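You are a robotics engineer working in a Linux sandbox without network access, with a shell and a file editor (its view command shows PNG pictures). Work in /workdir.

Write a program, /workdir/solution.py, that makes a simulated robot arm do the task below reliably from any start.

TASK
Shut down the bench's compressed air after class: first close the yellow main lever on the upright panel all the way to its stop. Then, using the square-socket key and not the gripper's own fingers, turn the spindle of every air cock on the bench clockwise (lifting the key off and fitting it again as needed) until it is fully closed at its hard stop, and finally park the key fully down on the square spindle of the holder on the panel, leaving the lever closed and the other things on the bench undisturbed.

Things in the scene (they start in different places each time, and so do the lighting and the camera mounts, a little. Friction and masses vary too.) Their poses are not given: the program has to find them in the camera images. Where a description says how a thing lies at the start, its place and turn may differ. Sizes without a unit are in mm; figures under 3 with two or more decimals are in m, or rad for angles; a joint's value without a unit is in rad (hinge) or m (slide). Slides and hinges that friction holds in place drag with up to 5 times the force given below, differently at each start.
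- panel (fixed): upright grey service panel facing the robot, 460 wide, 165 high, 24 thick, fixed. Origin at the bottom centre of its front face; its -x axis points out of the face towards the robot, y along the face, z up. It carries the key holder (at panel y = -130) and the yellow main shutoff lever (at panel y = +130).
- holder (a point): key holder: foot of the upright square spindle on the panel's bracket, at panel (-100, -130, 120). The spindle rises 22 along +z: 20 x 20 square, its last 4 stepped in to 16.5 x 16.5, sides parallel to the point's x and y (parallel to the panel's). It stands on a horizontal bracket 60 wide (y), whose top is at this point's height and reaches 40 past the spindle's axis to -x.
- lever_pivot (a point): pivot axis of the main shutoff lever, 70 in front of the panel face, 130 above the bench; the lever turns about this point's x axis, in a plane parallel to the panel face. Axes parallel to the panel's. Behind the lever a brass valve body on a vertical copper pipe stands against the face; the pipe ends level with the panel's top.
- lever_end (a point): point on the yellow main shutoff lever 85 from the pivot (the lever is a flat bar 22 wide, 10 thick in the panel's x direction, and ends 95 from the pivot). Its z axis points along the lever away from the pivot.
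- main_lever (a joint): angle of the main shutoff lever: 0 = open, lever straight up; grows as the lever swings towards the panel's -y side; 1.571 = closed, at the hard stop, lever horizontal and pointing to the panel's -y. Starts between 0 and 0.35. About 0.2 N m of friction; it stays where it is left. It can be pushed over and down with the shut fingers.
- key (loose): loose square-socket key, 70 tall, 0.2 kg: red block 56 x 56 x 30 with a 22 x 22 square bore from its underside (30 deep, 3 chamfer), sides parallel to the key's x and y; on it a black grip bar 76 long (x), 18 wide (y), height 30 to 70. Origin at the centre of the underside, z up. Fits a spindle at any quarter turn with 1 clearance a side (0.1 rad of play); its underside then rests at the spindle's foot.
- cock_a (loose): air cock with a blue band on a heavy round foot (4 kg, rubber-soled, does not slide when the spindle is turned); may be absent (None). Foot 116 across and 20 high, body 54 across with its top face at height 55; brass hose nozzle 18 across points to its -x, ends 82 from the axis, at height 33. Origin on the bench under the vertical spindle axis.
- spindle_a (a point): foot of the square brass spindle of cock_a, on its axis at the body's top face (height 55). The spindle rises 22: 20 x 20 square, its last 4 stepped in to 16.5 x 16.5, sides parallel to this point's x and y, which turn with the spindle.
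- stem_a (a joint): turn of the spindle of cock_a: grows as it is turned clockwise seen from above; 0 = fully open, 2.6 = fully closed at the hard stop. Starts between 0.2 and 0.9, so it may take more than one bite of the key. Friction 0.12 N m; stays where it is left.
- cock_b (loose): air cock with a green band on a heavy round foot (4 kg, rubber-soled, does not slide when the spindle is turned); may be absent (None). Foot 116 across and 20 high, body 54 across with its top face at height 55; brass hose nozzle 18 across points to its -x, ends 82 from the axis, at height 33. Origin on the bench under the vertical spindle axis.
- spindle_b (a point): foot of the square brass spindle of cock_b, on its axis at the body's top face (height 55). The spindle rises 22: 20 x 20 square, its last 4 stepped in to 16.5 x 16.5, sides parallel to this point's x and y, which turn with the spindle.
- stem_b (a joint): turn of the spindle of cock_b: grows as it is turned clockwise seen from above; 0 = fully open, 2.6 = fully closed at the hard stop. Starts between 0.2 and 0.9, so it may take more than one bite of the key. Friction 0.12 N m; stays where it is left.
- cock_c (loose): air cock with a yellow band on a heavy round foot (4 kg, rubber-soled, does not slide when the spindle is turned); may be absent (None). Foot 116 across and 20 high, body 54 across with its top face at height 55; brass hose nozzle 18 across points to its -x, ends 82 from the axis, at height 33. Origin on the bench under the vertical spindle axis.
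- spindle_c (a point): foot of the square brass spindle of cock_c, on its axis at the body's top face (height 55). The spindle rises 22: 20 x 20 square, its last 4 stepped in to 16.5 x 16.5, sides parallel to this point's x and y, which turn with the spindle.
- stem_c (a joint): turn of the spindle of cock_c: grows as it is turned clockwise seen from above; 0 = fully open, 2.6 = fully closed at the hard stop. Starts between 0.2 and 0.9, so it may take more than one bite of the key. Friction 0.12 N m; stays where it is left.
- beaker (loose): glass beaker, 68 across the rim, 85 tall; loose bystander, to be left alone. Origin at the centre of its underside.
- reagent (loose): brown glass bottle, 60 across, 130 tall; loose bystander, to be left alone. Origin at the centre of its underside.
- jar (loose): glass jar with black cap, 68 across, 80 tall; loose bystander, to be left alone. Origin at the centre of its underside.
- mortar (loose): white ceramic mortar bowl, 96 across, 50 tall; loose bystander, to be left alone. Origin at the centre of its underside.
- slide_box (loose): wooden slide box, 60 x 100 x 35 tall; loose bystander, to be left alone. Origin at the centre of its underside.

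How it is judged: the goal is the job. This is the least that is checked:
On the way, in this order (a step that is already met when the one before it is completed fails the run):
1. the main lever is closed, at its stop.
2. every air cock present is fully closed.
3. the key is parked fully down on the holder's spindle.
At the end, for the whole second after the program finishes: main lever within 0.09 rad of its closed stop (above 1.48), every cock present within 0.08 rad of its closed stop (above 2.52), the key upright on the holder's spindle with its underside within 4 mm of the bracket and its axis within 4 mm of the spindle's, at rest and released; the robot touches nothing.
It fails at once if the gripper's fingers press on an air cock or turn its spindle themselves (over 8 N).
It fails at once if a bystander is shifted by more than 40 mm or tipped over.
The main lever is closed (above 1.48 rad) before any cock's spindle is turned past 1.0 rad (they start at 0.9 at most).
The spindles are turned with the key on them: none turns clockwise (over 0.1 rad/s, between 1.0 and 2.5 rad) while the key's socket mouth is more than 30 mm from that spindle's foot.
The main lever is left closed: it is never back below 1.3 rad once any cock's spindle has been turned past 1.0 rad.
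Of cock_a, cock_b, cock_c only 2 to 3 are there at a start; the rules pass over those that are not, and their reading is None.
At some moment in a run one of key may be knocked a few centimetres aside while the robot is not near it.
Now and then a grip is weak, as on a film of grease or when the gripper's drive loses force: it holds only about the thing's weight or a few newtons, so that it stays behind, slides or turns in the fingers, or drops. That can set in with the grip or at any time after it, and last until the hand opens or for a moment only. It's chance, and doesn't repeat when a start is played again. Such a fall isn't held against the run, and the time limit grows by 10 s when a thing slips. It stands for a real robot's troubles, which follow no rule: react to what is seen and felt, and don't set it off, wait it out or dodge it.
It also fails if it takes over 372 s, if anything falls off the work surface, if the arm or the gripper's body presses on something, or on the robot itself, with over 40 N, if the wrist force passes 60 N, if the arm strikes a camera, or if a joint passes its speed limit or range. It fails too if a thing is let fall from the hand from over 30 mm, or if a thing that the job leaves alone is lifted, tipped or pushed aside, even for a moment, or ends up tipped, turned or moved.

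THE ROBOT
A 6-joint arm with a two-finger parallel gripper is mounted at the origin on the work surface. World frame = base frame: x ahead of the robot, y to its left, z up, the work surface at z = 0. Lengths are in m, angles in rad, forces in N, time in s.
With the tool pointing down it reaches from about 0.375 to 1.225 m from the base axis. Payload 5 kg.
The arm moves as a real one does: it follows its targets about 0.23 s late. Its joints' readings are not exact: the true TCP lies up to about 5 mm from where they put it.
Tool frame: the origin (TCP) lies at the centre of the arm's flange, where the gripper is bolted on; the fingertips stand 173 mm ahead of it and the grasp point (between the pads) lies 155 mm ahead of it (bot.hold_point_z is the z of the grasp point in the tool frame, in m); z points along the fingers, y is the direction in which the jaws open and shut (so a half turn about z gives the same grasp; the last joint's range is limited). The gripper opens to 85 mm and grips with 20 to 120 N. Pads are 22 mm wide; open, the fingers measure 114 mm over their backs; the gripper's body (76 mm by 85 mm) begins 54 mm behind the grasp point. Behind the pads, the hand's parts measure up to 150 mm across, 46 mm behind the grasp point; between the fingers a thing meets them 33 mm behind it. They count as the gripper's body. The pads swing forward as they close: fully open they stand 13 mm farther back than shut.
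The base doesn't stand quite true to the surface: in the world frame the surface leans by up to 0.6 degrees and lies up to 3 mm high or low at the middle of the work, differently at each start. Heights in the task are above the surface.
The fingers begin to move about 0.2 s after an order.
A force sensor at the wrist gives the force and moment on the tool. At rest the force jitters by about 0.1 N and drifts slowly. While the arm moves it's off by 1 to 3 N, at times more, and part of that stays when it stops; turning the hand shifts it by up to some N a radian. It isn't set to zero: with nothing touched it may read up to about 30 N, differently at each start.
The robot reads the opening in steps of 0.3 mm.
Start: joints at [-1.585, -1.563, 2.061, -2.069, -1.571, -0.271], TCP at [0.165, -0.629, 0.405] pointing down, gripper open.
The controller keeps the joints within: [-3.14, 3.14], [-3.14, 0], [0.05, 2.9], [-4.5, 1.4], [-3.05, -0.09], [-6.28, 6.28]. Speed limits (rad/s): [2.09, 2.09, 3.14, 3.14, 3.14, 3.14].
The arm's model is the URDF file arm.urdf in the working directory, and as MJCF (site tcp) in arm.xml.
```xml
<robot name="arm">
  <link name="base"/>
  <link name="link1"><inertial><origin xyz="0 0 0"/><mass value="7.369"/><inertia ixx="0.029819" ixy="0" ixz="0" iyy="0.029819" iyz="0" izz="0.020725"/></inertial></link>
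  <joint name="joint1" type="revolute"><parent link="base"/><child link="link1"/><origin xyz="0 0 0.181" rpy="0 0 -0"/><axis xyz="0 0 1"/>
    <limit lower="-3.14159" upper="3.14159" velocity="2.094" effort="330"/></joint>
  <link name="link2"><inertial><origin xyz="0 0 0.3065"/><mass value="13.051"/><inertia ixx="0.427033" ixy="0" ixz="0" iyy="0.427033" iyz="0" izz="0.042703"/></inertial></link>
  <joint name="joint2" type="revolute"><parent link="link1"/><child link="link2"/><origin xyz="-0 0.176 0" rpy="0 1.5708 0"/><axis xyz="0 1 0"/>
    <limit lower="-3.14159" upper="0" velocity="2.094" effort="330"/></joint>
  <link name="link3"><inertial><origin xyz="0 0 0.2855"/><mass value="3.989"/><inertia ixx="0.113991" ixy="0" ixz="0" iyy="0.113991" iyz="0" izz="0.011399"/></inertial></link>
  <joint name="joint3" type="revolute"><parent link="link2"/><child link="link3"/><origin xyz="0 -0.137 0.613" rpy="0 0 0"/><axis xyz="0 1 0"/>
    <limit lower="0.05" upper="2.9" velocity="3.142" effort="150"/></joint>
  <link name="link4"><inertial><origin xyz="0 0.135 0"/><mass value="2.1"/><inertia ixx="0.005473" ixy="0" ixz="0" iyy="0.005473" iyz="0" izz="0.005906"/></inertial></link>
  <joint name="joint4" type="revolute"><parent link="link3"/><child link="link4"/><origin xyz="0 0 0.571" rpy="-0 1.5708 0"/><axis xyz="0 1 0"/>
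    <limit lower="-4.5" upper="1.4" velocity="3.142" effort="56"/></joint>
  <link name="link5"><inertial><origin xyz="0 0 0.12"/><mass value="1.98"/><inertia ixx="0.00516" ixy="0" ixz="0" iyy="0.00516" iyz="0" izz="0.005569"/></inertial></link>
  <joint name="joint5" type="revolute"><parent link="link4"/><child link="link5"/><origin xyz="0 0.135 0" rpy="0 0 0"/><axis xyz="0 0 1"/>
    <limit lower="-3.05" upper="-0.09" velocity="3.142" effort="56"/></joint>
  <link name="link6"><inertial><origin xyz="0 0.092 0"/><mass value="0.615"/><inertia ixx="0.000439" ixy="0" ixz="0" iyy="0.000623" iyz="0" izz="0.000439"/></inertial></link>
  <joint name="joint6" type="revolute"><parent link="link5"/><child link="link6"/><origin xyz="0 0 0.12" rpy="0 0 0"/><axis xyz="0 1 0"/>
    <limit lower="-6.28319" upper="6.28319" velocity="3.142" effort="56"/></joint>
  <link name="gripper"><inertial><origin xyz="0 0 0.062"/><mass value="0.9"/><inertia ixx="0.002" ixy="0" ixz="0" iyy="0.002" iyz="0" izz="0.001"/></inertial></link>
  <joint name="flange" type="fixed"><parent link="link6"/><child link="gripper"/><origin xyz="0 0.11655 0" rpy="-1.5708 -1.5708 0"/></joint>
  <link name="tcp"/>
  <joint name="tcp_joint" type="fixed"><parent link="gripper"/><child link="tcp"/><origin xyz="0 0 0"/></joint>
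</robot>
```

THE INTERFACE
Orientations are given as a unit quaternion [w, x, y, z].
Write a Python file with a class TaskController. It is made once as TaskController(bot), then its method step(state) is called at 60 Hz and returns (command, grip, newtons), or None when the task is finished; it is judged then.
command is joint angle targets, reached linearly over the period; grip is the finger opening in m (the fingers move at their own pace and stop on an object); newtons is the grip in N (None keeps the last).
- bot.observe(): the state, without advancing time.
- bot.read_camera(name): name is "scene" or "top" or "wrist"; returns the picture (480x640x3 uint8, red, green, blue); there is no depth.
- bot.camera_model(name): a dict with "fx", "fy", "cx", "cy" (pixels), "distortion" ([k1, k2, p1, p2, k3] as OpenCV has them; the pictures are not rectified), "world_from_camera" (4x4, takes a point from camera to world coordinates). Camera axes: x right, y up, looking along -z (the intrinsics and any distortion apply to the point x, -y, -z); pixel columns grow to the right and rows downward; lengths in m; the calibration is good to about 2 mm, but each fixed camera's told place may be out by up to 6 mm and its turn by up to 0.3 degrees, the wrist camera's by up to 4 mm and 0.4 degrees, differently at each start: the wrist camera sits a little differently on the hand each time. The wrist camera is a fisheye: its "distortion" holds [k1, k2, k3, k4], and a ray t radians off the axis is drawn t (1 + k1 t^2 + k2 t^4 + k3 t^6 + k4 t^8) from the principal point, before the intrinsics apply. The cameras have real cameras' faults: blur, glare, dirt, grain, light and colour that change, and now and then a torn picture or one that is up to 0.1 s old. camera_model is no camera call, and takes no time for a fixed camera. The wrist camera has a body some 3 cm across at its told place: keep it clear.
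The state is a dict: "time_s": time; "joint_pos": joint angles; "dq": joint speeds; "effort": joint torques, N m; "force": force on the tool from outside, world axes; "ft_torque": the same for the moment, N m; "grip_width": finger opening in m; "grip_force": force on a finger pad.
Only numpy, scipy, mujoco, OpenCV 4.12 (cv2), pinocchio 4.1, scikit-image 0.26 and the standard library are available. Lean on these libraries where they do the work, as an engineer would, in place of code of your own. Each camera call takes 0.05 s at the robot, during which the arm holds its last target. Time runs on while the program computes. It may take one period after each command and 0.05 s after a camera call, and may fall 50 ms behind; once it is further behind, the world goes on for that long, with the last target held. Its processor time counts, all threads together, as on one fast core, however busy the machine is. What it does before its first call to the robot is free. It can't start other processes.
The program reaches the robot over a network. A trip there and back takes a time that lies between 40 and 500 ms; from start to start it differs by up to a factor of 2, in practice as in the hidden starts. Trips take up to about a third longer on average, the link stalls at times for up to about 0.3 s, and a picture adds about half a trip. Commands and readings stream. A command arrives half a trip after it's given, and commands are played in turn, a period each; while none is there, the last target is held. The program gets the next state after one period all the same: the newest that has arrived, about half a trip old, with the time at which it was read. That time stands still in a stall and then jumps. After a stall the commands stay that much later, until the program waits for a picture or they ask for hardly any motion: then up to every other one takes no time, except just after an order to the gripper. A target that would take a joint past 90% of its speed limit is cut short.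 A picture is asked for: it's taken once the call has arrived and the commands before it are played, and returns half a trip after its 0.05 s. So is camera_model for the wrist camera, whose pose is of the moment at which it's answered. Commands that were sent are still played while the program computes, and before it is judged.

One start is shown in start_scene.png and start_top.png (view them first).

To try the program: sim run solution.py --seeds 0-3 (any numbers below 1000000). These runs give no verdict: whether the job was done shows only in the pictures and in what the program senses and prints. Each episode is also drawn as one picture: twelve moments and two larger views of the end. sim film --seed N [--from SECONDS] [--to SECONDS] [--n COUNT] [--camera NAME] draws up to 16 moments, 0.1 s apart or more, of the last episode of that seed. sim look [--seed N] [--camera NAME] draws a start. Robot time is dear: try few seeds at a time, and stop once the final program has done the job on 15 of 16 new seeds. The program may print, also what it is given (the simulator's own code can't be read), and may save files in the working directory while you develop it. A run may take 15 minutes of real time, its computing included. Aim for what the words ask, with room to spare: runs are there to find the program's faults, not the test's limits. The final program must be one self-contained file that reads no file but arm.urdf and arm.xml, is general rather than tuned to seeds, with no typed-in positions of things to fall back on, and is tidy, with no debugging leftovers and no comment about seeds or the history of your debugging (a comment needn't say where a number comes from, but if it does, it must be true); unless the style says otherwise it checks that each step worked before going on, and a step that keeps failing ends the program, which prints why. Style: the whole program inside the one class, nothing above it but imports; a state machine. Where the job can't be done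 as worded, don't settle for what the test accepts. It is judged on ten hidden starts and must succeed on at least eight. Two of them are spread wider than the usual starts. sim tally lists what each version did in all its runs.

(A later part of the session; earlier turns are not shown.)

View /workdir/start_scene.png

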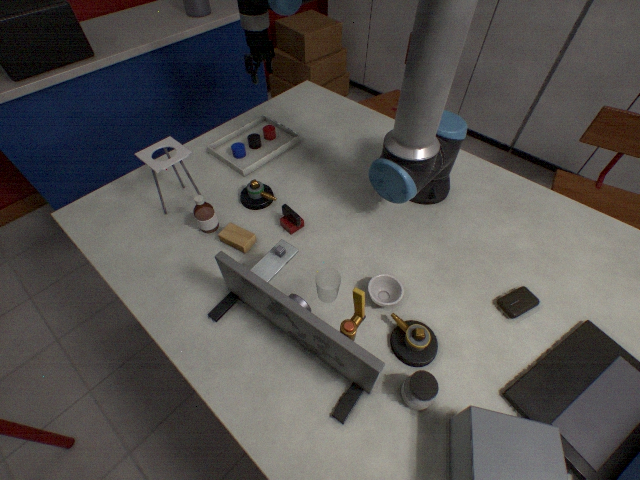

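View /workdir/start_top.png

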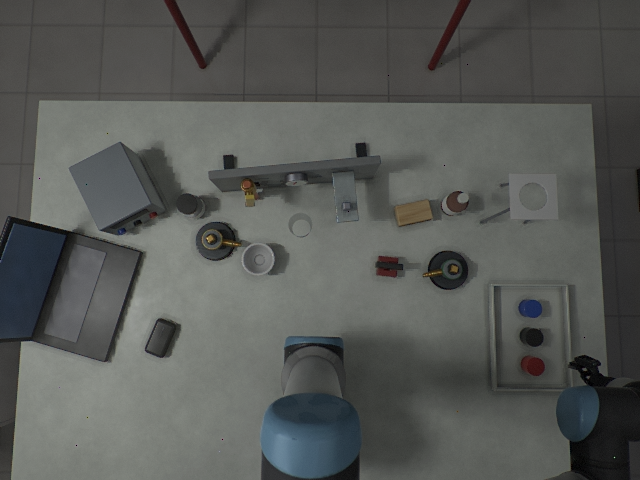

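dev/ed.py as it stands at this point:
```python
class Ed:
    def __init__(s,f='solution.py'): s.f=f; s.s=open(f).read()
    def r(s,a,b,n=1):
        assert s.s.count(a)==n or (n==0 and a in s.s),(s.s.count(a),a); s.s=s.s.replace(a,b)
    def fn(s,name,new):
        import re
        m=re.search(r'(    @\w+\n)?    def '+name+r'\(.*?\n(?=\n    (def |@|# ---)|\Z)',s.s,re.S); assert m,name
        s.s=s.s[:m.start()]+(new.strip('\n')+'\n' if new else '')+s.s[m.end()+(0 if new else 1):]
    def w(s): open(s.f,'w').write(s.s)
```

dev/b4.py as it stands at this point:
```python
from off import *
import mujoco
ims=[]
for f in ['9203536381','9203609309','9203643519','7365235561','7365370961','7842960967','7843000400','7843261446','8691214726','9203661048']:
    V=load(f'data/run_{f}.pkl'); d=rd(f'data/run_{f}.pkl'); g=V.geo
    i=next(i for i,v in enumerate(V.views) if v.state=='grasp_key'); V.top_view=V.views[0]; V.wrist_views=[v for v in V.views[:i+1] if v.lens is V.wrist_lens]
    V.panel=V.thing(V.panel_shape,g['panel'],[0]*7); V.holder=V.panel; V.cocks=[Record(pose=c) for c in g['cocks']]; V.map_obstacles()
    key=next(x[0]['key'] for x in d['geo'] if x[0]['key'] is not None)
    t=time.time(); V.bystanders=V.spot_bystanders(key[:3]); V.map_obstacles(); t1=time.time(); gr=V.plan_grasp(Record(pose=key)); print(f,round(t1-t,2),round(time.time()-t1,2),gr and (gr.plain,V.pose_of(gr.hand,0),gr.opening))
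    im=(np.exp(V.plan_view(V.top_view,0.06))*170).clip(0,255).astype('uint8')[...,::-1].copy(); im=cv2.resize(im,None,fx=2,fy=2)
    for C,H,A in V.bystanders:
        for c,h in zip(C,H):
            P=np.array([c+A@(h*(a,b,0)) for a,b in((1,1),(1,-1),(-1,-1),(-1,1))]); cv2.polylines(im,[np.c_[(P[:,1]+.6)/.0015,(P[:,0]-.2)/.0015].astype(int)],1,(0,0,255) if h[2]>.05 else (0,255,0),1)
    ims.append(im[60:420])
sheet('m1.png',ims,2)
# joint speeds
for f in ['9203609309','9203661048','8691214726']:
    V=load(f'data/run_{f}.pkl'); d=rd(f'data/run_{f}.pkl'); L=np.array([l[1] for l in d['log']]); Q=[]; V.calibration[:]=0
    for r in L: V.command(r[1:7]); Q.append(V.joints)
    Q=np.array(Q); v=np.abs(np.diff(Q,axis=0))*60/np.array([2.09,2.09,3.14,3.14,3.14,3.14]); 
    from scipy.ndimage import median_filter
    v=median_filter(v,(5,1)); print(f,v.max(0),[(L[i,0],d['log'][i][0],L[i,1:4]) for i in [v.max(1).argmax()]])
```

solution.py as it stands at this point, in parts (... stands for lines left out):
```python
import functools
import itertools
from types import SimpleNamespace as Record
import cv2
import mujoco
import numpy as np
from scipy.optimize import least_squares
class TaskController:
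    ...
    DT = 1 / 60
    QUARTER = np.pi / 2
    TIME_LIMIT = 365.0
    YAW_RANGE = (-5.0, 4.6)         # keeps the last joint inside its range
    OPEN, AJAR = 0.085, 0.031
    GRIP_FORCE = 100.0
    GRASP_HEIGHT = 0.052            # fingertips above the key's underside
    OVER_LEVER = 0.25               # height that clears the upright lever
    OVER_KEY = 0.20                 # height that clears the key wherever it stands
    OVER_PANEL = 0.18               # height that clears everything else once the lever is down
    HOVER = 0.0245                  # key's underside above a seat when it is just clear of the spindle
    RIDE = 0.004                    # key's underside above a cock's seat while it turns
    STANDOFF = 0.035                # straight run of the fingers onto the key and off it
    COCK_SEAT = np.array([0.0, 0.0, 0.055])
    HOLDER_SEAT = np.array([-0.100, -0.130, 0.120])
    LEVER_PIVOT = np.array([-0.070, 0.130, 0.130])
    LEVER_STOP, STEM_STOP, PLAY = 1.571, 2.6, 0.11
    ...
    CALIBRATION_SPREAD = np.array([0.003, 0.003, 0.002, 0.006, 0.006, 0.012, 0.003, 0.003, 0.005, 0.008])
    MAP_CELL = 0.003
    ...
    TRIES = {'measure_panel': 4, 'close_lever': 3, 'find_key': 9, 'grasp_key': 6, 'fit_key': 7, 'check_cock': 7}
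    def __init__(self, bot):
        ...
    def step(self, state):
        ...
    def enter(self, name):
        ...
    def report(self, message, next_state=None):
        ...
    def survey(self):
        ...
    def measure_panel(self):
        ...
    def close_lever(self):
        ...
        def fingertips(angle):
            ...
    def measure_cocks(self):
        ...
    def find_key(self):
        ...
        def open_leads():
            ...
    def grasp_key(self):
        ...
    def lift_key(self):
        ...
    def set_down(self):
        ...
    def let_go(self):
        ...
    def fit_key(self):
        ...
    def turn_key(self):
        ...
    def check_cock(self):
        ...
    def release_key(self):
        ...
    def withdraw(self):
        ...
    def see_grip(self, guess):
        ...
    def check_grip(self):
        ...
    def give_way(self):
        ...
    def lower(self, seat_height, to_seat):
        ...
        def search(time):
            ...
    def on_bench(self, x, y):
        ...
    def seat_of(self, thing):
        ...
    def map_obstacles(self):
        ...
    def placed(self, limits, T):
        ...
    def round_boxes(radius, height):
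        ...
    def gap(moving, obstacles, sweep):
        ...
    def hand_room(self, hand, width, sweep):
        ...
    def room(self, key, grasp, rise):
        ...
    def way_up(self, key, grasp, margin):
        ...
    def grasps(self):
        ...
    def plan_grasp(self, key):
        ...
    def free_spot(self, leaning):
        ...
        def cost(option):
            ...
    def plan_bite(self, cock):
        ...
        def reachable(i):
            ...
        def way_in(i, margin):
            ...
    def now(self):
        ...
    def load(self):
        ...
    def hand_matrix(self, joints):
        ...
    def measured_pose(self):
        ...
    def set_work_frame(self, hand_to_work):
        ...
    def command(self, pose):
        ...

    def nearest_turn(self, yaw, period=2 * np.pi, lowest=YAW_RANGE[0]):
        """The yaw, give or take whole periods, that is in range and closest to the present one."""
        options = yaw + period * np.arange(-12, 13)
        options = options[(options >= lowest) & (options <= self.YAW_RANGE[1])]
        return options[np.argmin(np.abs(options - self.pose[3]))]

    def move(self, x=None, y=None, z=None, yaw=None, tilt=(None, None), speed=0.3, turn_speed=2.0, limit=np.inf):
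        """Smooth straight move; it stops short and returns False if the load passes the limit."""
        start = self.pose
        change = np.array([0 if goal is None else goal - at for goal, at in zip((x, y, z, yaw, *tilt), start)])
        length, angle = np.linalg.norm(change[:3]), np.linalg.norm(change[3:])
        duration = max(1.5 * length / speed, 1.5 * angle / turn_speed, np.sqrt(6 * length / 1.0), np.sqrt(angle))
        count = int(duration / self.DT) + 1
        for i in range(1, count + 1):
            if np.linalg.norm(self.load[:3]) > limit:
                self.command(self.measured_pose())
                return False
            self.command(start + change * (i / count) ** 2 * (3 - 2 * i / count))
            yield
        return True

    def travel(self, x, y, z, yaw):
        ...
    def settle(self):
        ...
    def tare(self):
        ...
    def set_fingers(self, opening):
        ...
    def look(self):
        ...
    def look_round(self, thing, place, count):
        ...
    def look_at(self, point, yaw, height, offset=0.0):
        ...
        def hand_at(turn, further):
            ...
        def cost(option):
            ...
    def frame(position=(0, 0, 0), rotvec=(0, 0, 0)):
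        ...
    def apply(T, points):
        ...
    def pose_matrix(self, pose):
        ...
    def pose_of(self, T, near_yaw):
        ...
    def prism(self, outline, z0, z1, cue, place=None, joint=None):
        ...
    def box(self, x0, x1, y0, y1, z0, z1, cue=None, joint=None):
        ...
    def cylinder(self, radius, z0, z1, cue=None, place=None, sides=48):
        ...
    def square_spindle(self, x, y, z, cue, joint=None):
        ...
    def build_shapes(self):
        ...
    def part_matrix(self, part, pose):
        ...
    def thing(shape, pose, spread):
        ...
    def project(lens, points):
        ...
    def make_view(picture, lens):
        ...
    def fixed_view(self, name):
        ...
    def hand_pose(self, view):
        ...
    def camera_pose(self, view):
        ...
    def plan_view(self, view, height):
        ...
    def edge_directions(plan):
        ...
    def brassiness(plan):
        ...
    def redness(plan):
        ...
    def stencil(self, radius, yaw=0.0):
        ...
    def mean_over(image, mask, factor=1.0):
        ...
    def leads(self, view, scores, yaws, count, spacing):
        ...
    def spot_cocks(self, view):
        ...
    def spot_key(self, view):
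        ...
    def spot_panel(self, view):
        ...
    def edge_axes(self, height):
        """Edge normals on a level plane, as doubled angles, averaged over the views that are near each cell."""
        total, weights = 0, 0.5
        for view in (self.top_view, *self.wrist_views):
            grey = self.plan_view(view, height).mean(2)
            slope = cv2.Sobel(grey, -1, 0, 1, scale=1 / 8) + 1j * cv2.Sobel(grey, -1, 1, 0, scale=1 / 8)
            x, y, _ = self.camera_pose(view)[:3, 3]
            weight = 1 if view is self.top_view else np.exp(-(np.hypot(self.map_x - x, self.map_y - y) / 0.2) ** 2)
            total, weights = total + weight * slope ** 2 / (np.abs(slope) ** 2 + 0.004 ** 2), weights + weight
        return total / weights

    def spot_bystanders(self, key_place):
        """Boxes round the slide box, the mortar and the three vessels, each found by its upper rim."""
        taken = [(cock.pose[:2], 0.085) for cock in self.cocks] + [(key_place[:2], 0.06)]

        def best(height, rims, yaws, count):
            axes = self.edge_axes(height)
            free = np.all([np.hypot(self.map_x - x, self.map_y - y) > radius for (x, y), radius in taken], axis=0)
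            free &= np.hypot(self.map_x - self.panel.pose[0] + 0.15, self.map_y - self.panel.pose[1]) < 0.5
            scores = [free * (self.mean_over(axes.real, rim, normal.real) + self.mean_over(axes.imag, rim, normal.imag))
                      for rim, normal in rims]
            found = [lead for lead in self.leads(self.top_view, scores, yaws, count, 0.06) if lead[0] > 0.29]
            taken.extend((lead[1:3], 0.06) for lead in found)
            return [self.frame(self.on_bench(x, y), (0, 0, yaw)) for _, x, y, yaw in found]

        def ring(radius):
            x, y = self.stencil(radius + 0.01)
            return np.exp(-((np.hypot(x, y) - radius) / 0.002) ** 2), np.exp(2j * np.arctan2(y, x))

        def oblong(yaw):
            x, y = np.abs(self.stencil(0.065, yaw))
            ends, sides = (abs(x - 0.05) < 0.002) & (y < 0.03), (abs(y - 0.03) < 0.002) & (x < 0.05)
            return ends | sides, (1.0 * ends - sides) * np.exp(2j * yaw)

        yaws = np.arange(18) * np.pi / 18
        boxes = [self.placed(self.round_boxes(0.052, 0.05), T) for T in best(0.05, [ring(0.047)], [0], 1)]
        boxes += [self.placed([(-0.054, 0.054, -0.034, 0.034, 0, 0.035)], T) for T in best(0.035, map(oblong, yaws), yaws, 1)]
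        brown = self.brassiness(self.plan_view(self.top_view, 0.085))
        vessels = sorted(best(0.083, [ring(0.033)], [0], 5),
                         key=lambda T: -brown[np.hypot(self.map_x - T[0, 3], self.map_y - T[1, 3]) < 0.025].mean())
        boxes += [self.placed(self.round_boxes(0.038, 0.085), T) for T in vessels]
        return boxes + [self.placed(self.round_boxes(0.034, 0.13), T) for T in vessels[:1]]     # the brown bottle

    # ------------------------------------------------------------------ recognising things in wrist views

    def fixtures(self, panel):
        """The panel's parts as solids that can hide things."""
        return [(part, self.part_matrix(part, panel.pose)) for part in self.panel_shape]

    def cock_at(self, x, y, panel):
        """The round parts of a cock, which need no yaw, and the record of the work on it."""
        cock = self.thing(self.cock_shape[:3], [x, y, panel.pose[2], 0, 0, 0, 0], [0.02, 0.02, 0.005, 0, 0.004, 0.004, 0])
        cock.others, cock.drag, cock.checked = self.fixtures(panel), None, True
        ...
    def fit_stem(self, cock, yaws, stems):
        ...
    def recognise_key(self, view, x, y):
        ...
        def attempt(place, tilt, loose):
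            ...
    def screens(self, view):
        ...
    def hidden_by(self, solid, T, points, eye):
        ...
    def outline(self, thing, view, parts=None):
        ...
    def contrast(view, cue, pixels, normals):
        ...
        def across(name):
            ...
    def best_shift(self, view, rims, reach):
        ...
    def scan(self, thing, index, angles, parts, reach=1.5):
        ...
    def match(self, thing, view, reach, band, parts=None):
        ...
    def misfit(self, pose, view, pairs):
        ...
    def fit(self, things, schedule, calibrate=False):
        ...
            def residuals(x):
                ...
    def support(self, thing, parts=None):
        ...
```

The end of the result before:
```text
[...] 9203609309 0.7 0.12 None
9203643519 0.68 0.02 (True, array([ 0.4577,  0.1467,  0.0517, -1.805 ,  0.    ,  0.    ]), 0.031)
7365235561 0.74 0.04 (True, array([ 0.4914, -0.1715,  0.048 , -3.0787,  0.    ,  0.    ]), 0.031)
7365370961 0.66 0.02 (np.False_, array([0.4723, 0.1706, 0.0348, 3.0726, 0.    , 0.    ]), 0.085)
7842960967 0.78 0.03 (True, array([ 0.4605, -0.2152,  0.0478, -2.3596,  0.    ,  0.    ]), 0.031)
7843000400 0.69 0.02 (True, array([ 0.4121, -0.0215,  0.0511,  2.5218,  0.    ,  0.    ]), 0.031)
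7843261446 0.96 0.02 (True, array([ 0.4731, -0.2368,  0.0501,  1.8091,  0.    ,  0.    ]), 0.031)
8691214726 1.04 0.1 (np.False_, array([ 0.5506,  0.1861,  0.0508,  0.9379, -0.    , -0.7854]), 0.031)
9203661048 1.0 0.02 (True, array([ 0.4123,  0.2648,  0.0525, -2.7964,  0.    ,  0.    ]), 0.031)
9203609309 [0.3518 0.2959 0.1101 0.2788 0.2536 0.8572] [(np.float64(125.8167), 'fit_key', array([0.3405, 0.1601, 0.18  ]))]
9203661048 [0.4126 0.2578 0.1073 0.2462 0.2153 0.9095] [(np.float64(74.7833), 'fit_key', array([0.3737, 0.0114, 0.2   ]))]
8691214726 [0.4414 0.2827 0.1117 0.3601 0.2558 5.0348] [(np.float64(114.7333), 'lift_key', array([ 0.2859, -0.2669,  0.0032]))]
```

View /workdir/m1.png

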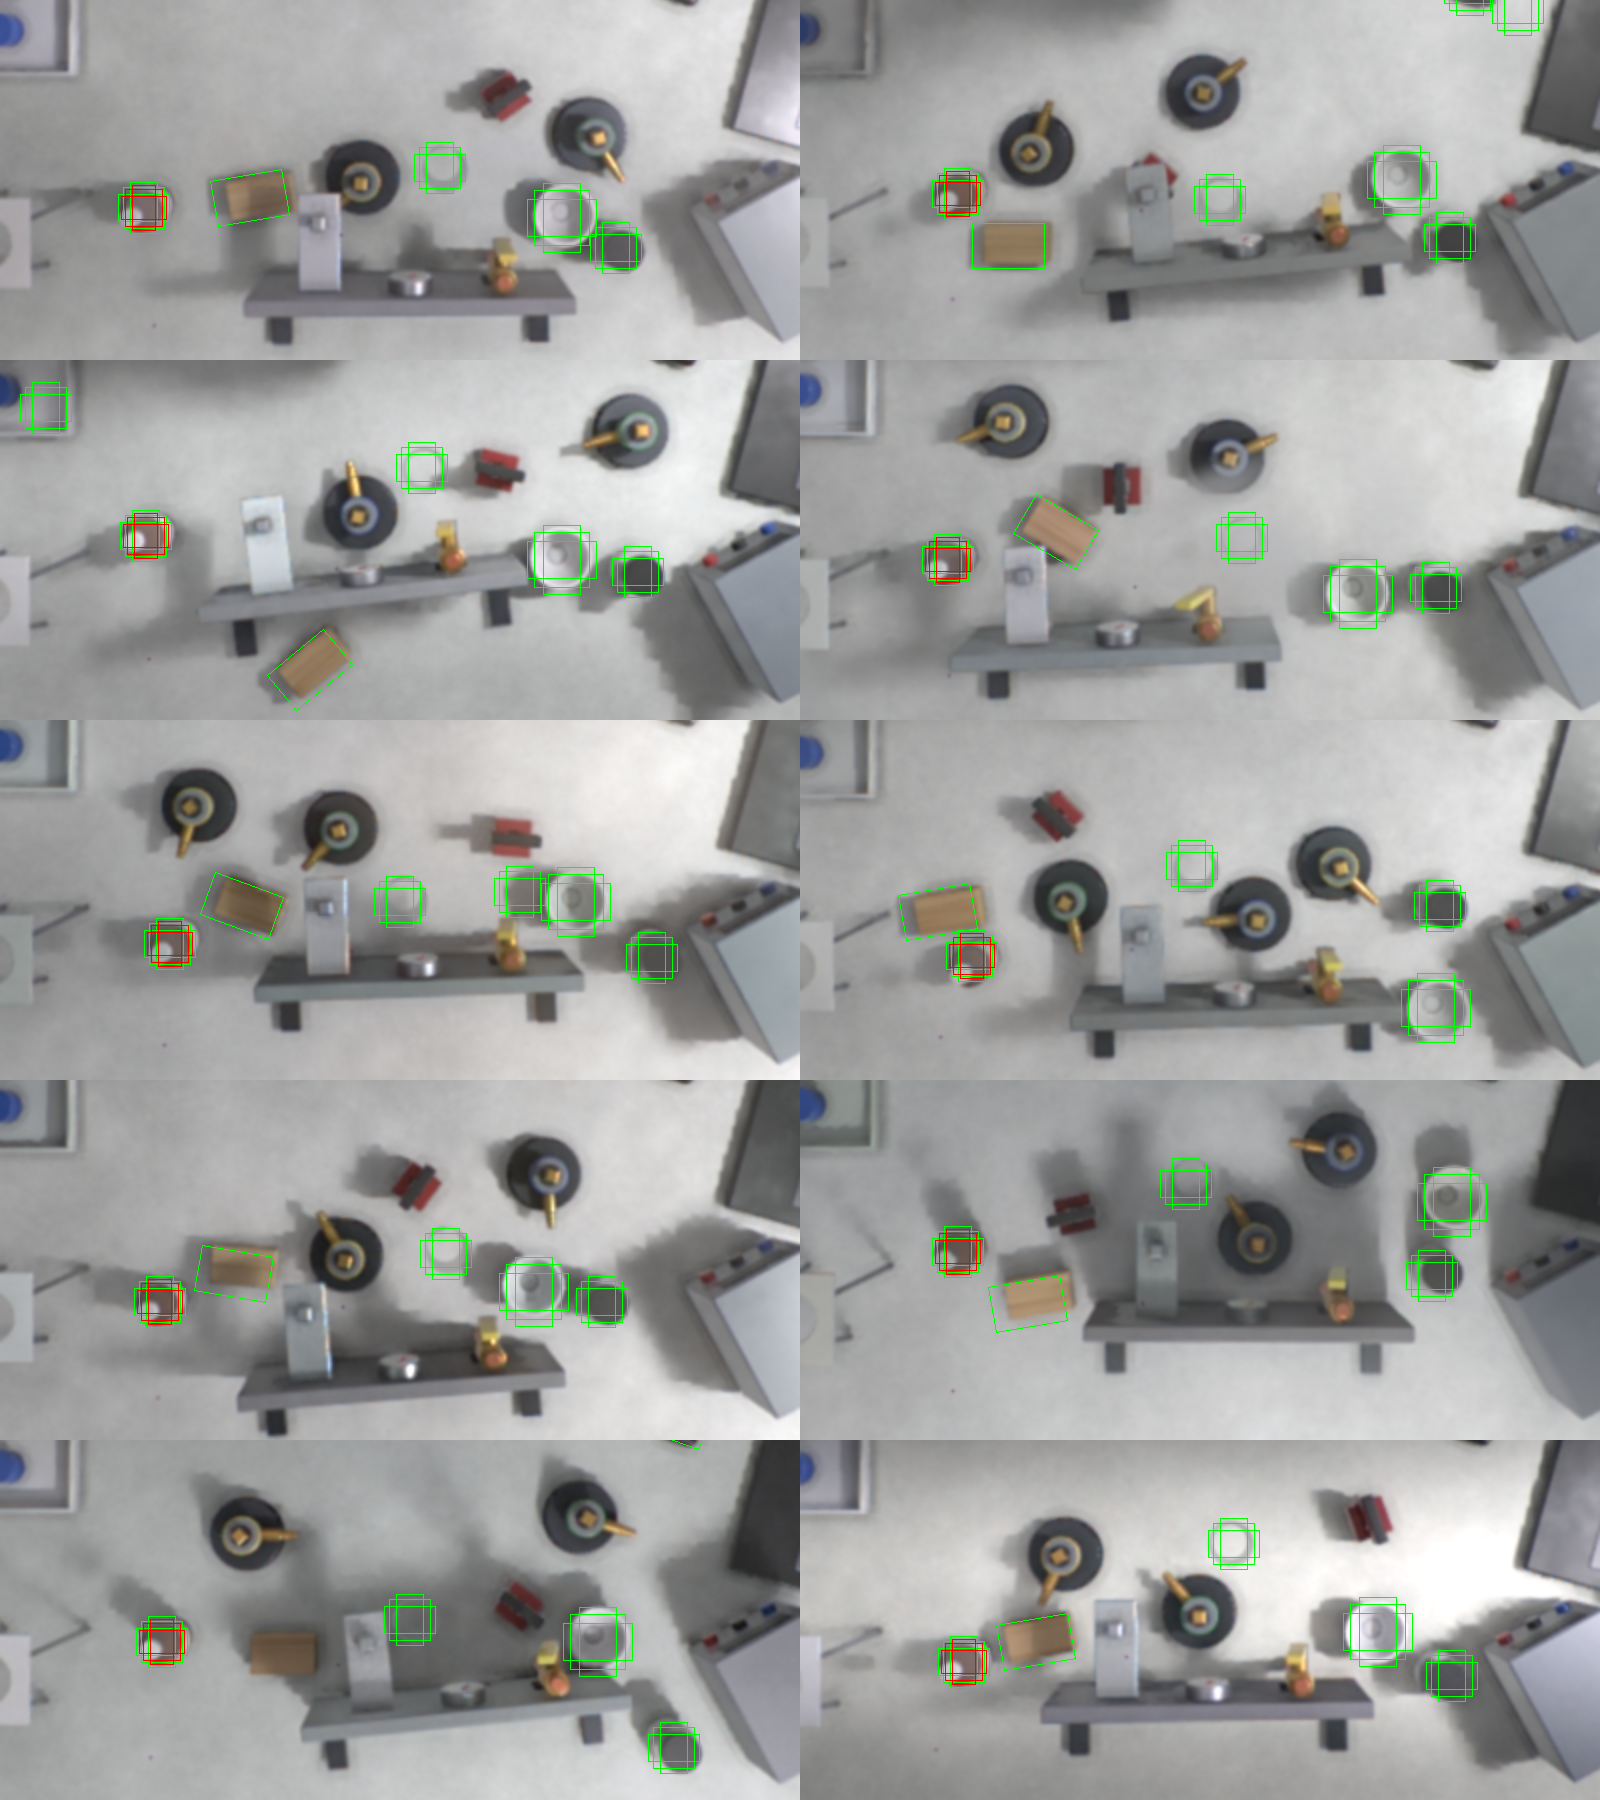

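```bash
cd /workdir && cat > dev/e21.py <<'E'
from ed import Ed
e=Ed()
e.r("total, weights = 0, 0.5","total, weights = 0, 1")
e.r("turn_speed=2.0, limit","turn_speed=1.7, limit")
e.fn('spot_bystanders','''
    def spot_bystanders(self, key_place):
        """Boxes round the mortar, the slide box and the three vessels, each found by its upper rim."""
        def away_from(place, radius):
            return np.hypot(self.map_x - place[0], self.map_y - place[1]) > radius

        def best(height, rims, yaws, weight, count):
            axes = self.edge_axes(height)
            scores = [weight * (self.mean_over(axes.real, rim, normal.real) + self.mean_over(axes.imag, rim, normal.imag))
                      for rim, normal in rims]
            return [self.frame(self.on_bench(x, y), (0, 0, yaw))
                    for score, x, y, yaw in self.leads(self.top_view, scores, yaws, count, 0.06) if score > 0.26]

        def ring(radius):
            x, y = self.stencil(radius + 0.01)
            return np.exp(-((np.hypot(x, y) - radius) / 0.002) ** 2), np.exp(2j * np.arctan2(y, x))

        def oblong(yaw):
            x, y = np.abs(self.stencil(0.065, yaw))
            ends, sides = (abs(x - 0.05) < 0.002) & (y < 0.03), (abs(y - 0.03) < 0.002) & (x < 0.05)
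            return ends | sides, (1.0 * ends - sides) * np.exp(2j * yaw)

        def brown(height):
            return self.mean_over(self.brassiness(self.plan_view(self.top_view, height)), np.hypot(*self.stencil(0.02)) < 0.02)

        free = np.all([away_from(key_place, 0.06)] + [away_from(cock.pose, 0.085) for cock in self.cocks], axis=0)
        yaws, boxes = np.arange(18) * np.pi / 18, []
        for T in best(0.05, [ring(0.047)], [0], free, 1):
            boxes.append(self.placed(self.round_boxes(0.052, 0.05), T))
            free &= away_from(T[:2, 3], 0.08)
        for T in best(0.035, map(oblong, yaws), yaws, free * (brown(0.035) > 0.2), 1):
            boxes.append(self.placed([(-0.054, 0.054, -0.034, 0.034, 0, 0.035)], T))
            free &= away_from(T[:2, 3], 0.06)
        vessels, bottle = best(0.083, [ring(0.033)], [0], free, 4), brown(0.085)
        vessels.sort(key=lambda T: -bottle[~away_from(T[:2, 3], 0.01)].mean())
        return boxes + [self.placed(self.round_boxes(0.037, 0.085 if i else 0.13), T) for i, T in enumerate(vessels)]
''')
e.w()
E
python dev/e21.py && sed -i '/^# joint speeds/,$d' dev/b4.py && cat >> dev/b4.py <<'E'
f='9203609309'
V=load(f'data/run_{f}.pkl'); d=rd(f'data/run_{f}.pkl'); g=V.geo
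i=next(i for i,v in enumerate(V.views) if v.state=='grasp_key'); V.top_view=V.views[0]; V.wrist_views=[v for v in V.views[:i+1] if v.lens is V.wrist_lens]
V.panel=V.thing(V.panel_shape,g['panel'],[0]*7); V.holder=V.panel; V.cocks=[Record(pose=c) for c in g['cocks']]; V.map_obstacles()
key=next(x[0]['key'] for x in d['geo'] if x[0]['key'] is not None); V.bystanders=V.spot_bystanders(key[:3]); V.map_obstacles()
print(V.pose_of(np.linalg.inv(V.pose_matrix(g['panel']))@V.pose_matrix(key),0)); R=[]
for c,h,w in V.grasps():
  for side in (0,np.pi):
    for tw in (0,.25,-.25,.5,-.5,.75,-.75):
        hand=V.pose_matrix(key)@V.frame(rotvec=(0,0,side))@h; hand[:3,:3]=V.frame(rotvec=(0,0,tw))[:3,:3]@hand[:3,:3]
        op=.031+.035*abs(tw) if w<.03 else .085; run=.035*hand[:3,2]
        m=[V.hand_room(hand,op,run),V.hand_room(V.frame(run)@hand,op,np.array([0,0,.2])),V.hand_room(hand,w,np.array([0,0,.012]))]
        R.append((min(m),np.round(m,4),round(np.arccos(hand[2,2]),2),h[0,3].round(3),w,round(side),tw))
for r in sorted(R,key=lambda r:-r[0])[:14]: print(r[1:])
E
python dev/b4.py
```

View /workdir/m1.png

```text
9203536381 0.67 0.02 (True, array([0.4376, 0.1562, 0.0531, 2.1898, 0.    , 0.    ]), 0.031)
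9203609309 0.67 0.11 None
9203643519 0.58 0.02 (True, array([ 0.4577,  0.1467,  0.0517, -1.805 ,  0.    ,  0.    ]), 0.031)
7365235561 0.81 0.04 (True, array([ 0.4914, -0.1715,  0.048 , -3.0787,  0.    ,  0.    ]), 0.031)
7365370961 0.65 0.02 (np.False_, array([0.4723, 0.1706, 0.0348, 3.0726, 0.    , 0.    ]), 0.085)
7842960967 0.81 0.03 (True, array([ 0.4605, -0.2152,  0.0478, -2.3596,  0.    ,  0.    ]), 0.031)
7843000400 0.73 0.02 (True, array([ 0.4121, -0.0215,  0.0511,  2.5218,  0.    ,  0.    ]), 0.031)
7843261446 0.7 0.02 (True, array([ 0.4731, -0.2368,  0.0501,  1.8091,  0.    ,  0.    ]), 0.031)
8691214726 0.69 0.06 (np.False_, array([ 0.5506,  0.1861,  0.0508,  0.9379, -0.    , -0.7854]), 0.031)
9203661048 0.7 0.02 (True, array([ 0.4123,  0.2648,  0.0525, -2.7964,  0.    ,  0.    ]), 0.031)
[-0.123  -0.0741 -0.0013  0.7695  0.004  -0.0045]
(array([0.0092, 0.0056, 0.0045]), np.float64(1.05), np.float64(-0.019), 0.018, 0, -0.25)
(array([0.0071, 0.0093, 0.004 ]), np.float64(0.52), np.float64(-0.022), 0.018, 0, -0.75)
(array([0.005 , 0.0018, 0.005 ]), np.float64(1.31), np.float64(-0.018), 0.018, 0, 0)
(array([0.0015, 0.0062, 0.0024]), np.float64(0.0), np.float64(0.0), 0.018, 0, 0.75)
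(array([0.0015, 0.0062, 0.0024]), np.float64(0.0), np.float64(0.0), 0.018, 3, 0.75)
(array([0.0007, 0.0079, 0.0015]), np.float64(0.79), np.float64(-0.021), 0.018, 0, -0.5)
(array([0.0005, 0.002 , 0.0005]), np.float64(0.79), np.float64(0.0), 0.076, 3, 0.75)
(array([-0.0006,  0.0057, -0.0006]), np.float64(0.0), np.float64(0.0), 0.018, 0, 0.75)
(array([-0.0006,  0.0057, -0.0006]), np.float64(0.0), np.float64(0.0), 0.018, 3, 0.75)
(array([-0.0008,  0.0088, -0.0008]), np.float64(0.79), np.float64(-0.008), 0.018, 0, -0.75)
(array([-0.0016,  0.0015, -0.0005]), np.float64(0.0), np.float64(0.014), 0.018, 0, 0.5)
(array([-0.0016,  0.0015, -0.0005]), np.float64(0.0), np.float64(-0.014), 0.018, 3, 0.5)
(array([-0.0013,  0.0055, -0.002 ]), np.float64(0.26), np.float64(0.016), 0.018, 3, 0.75)
(array([-0.0019, -0.0021, -0.0024]), np.float64(1.05), np.float64(-0.019), 0.018, 0, 0)
```

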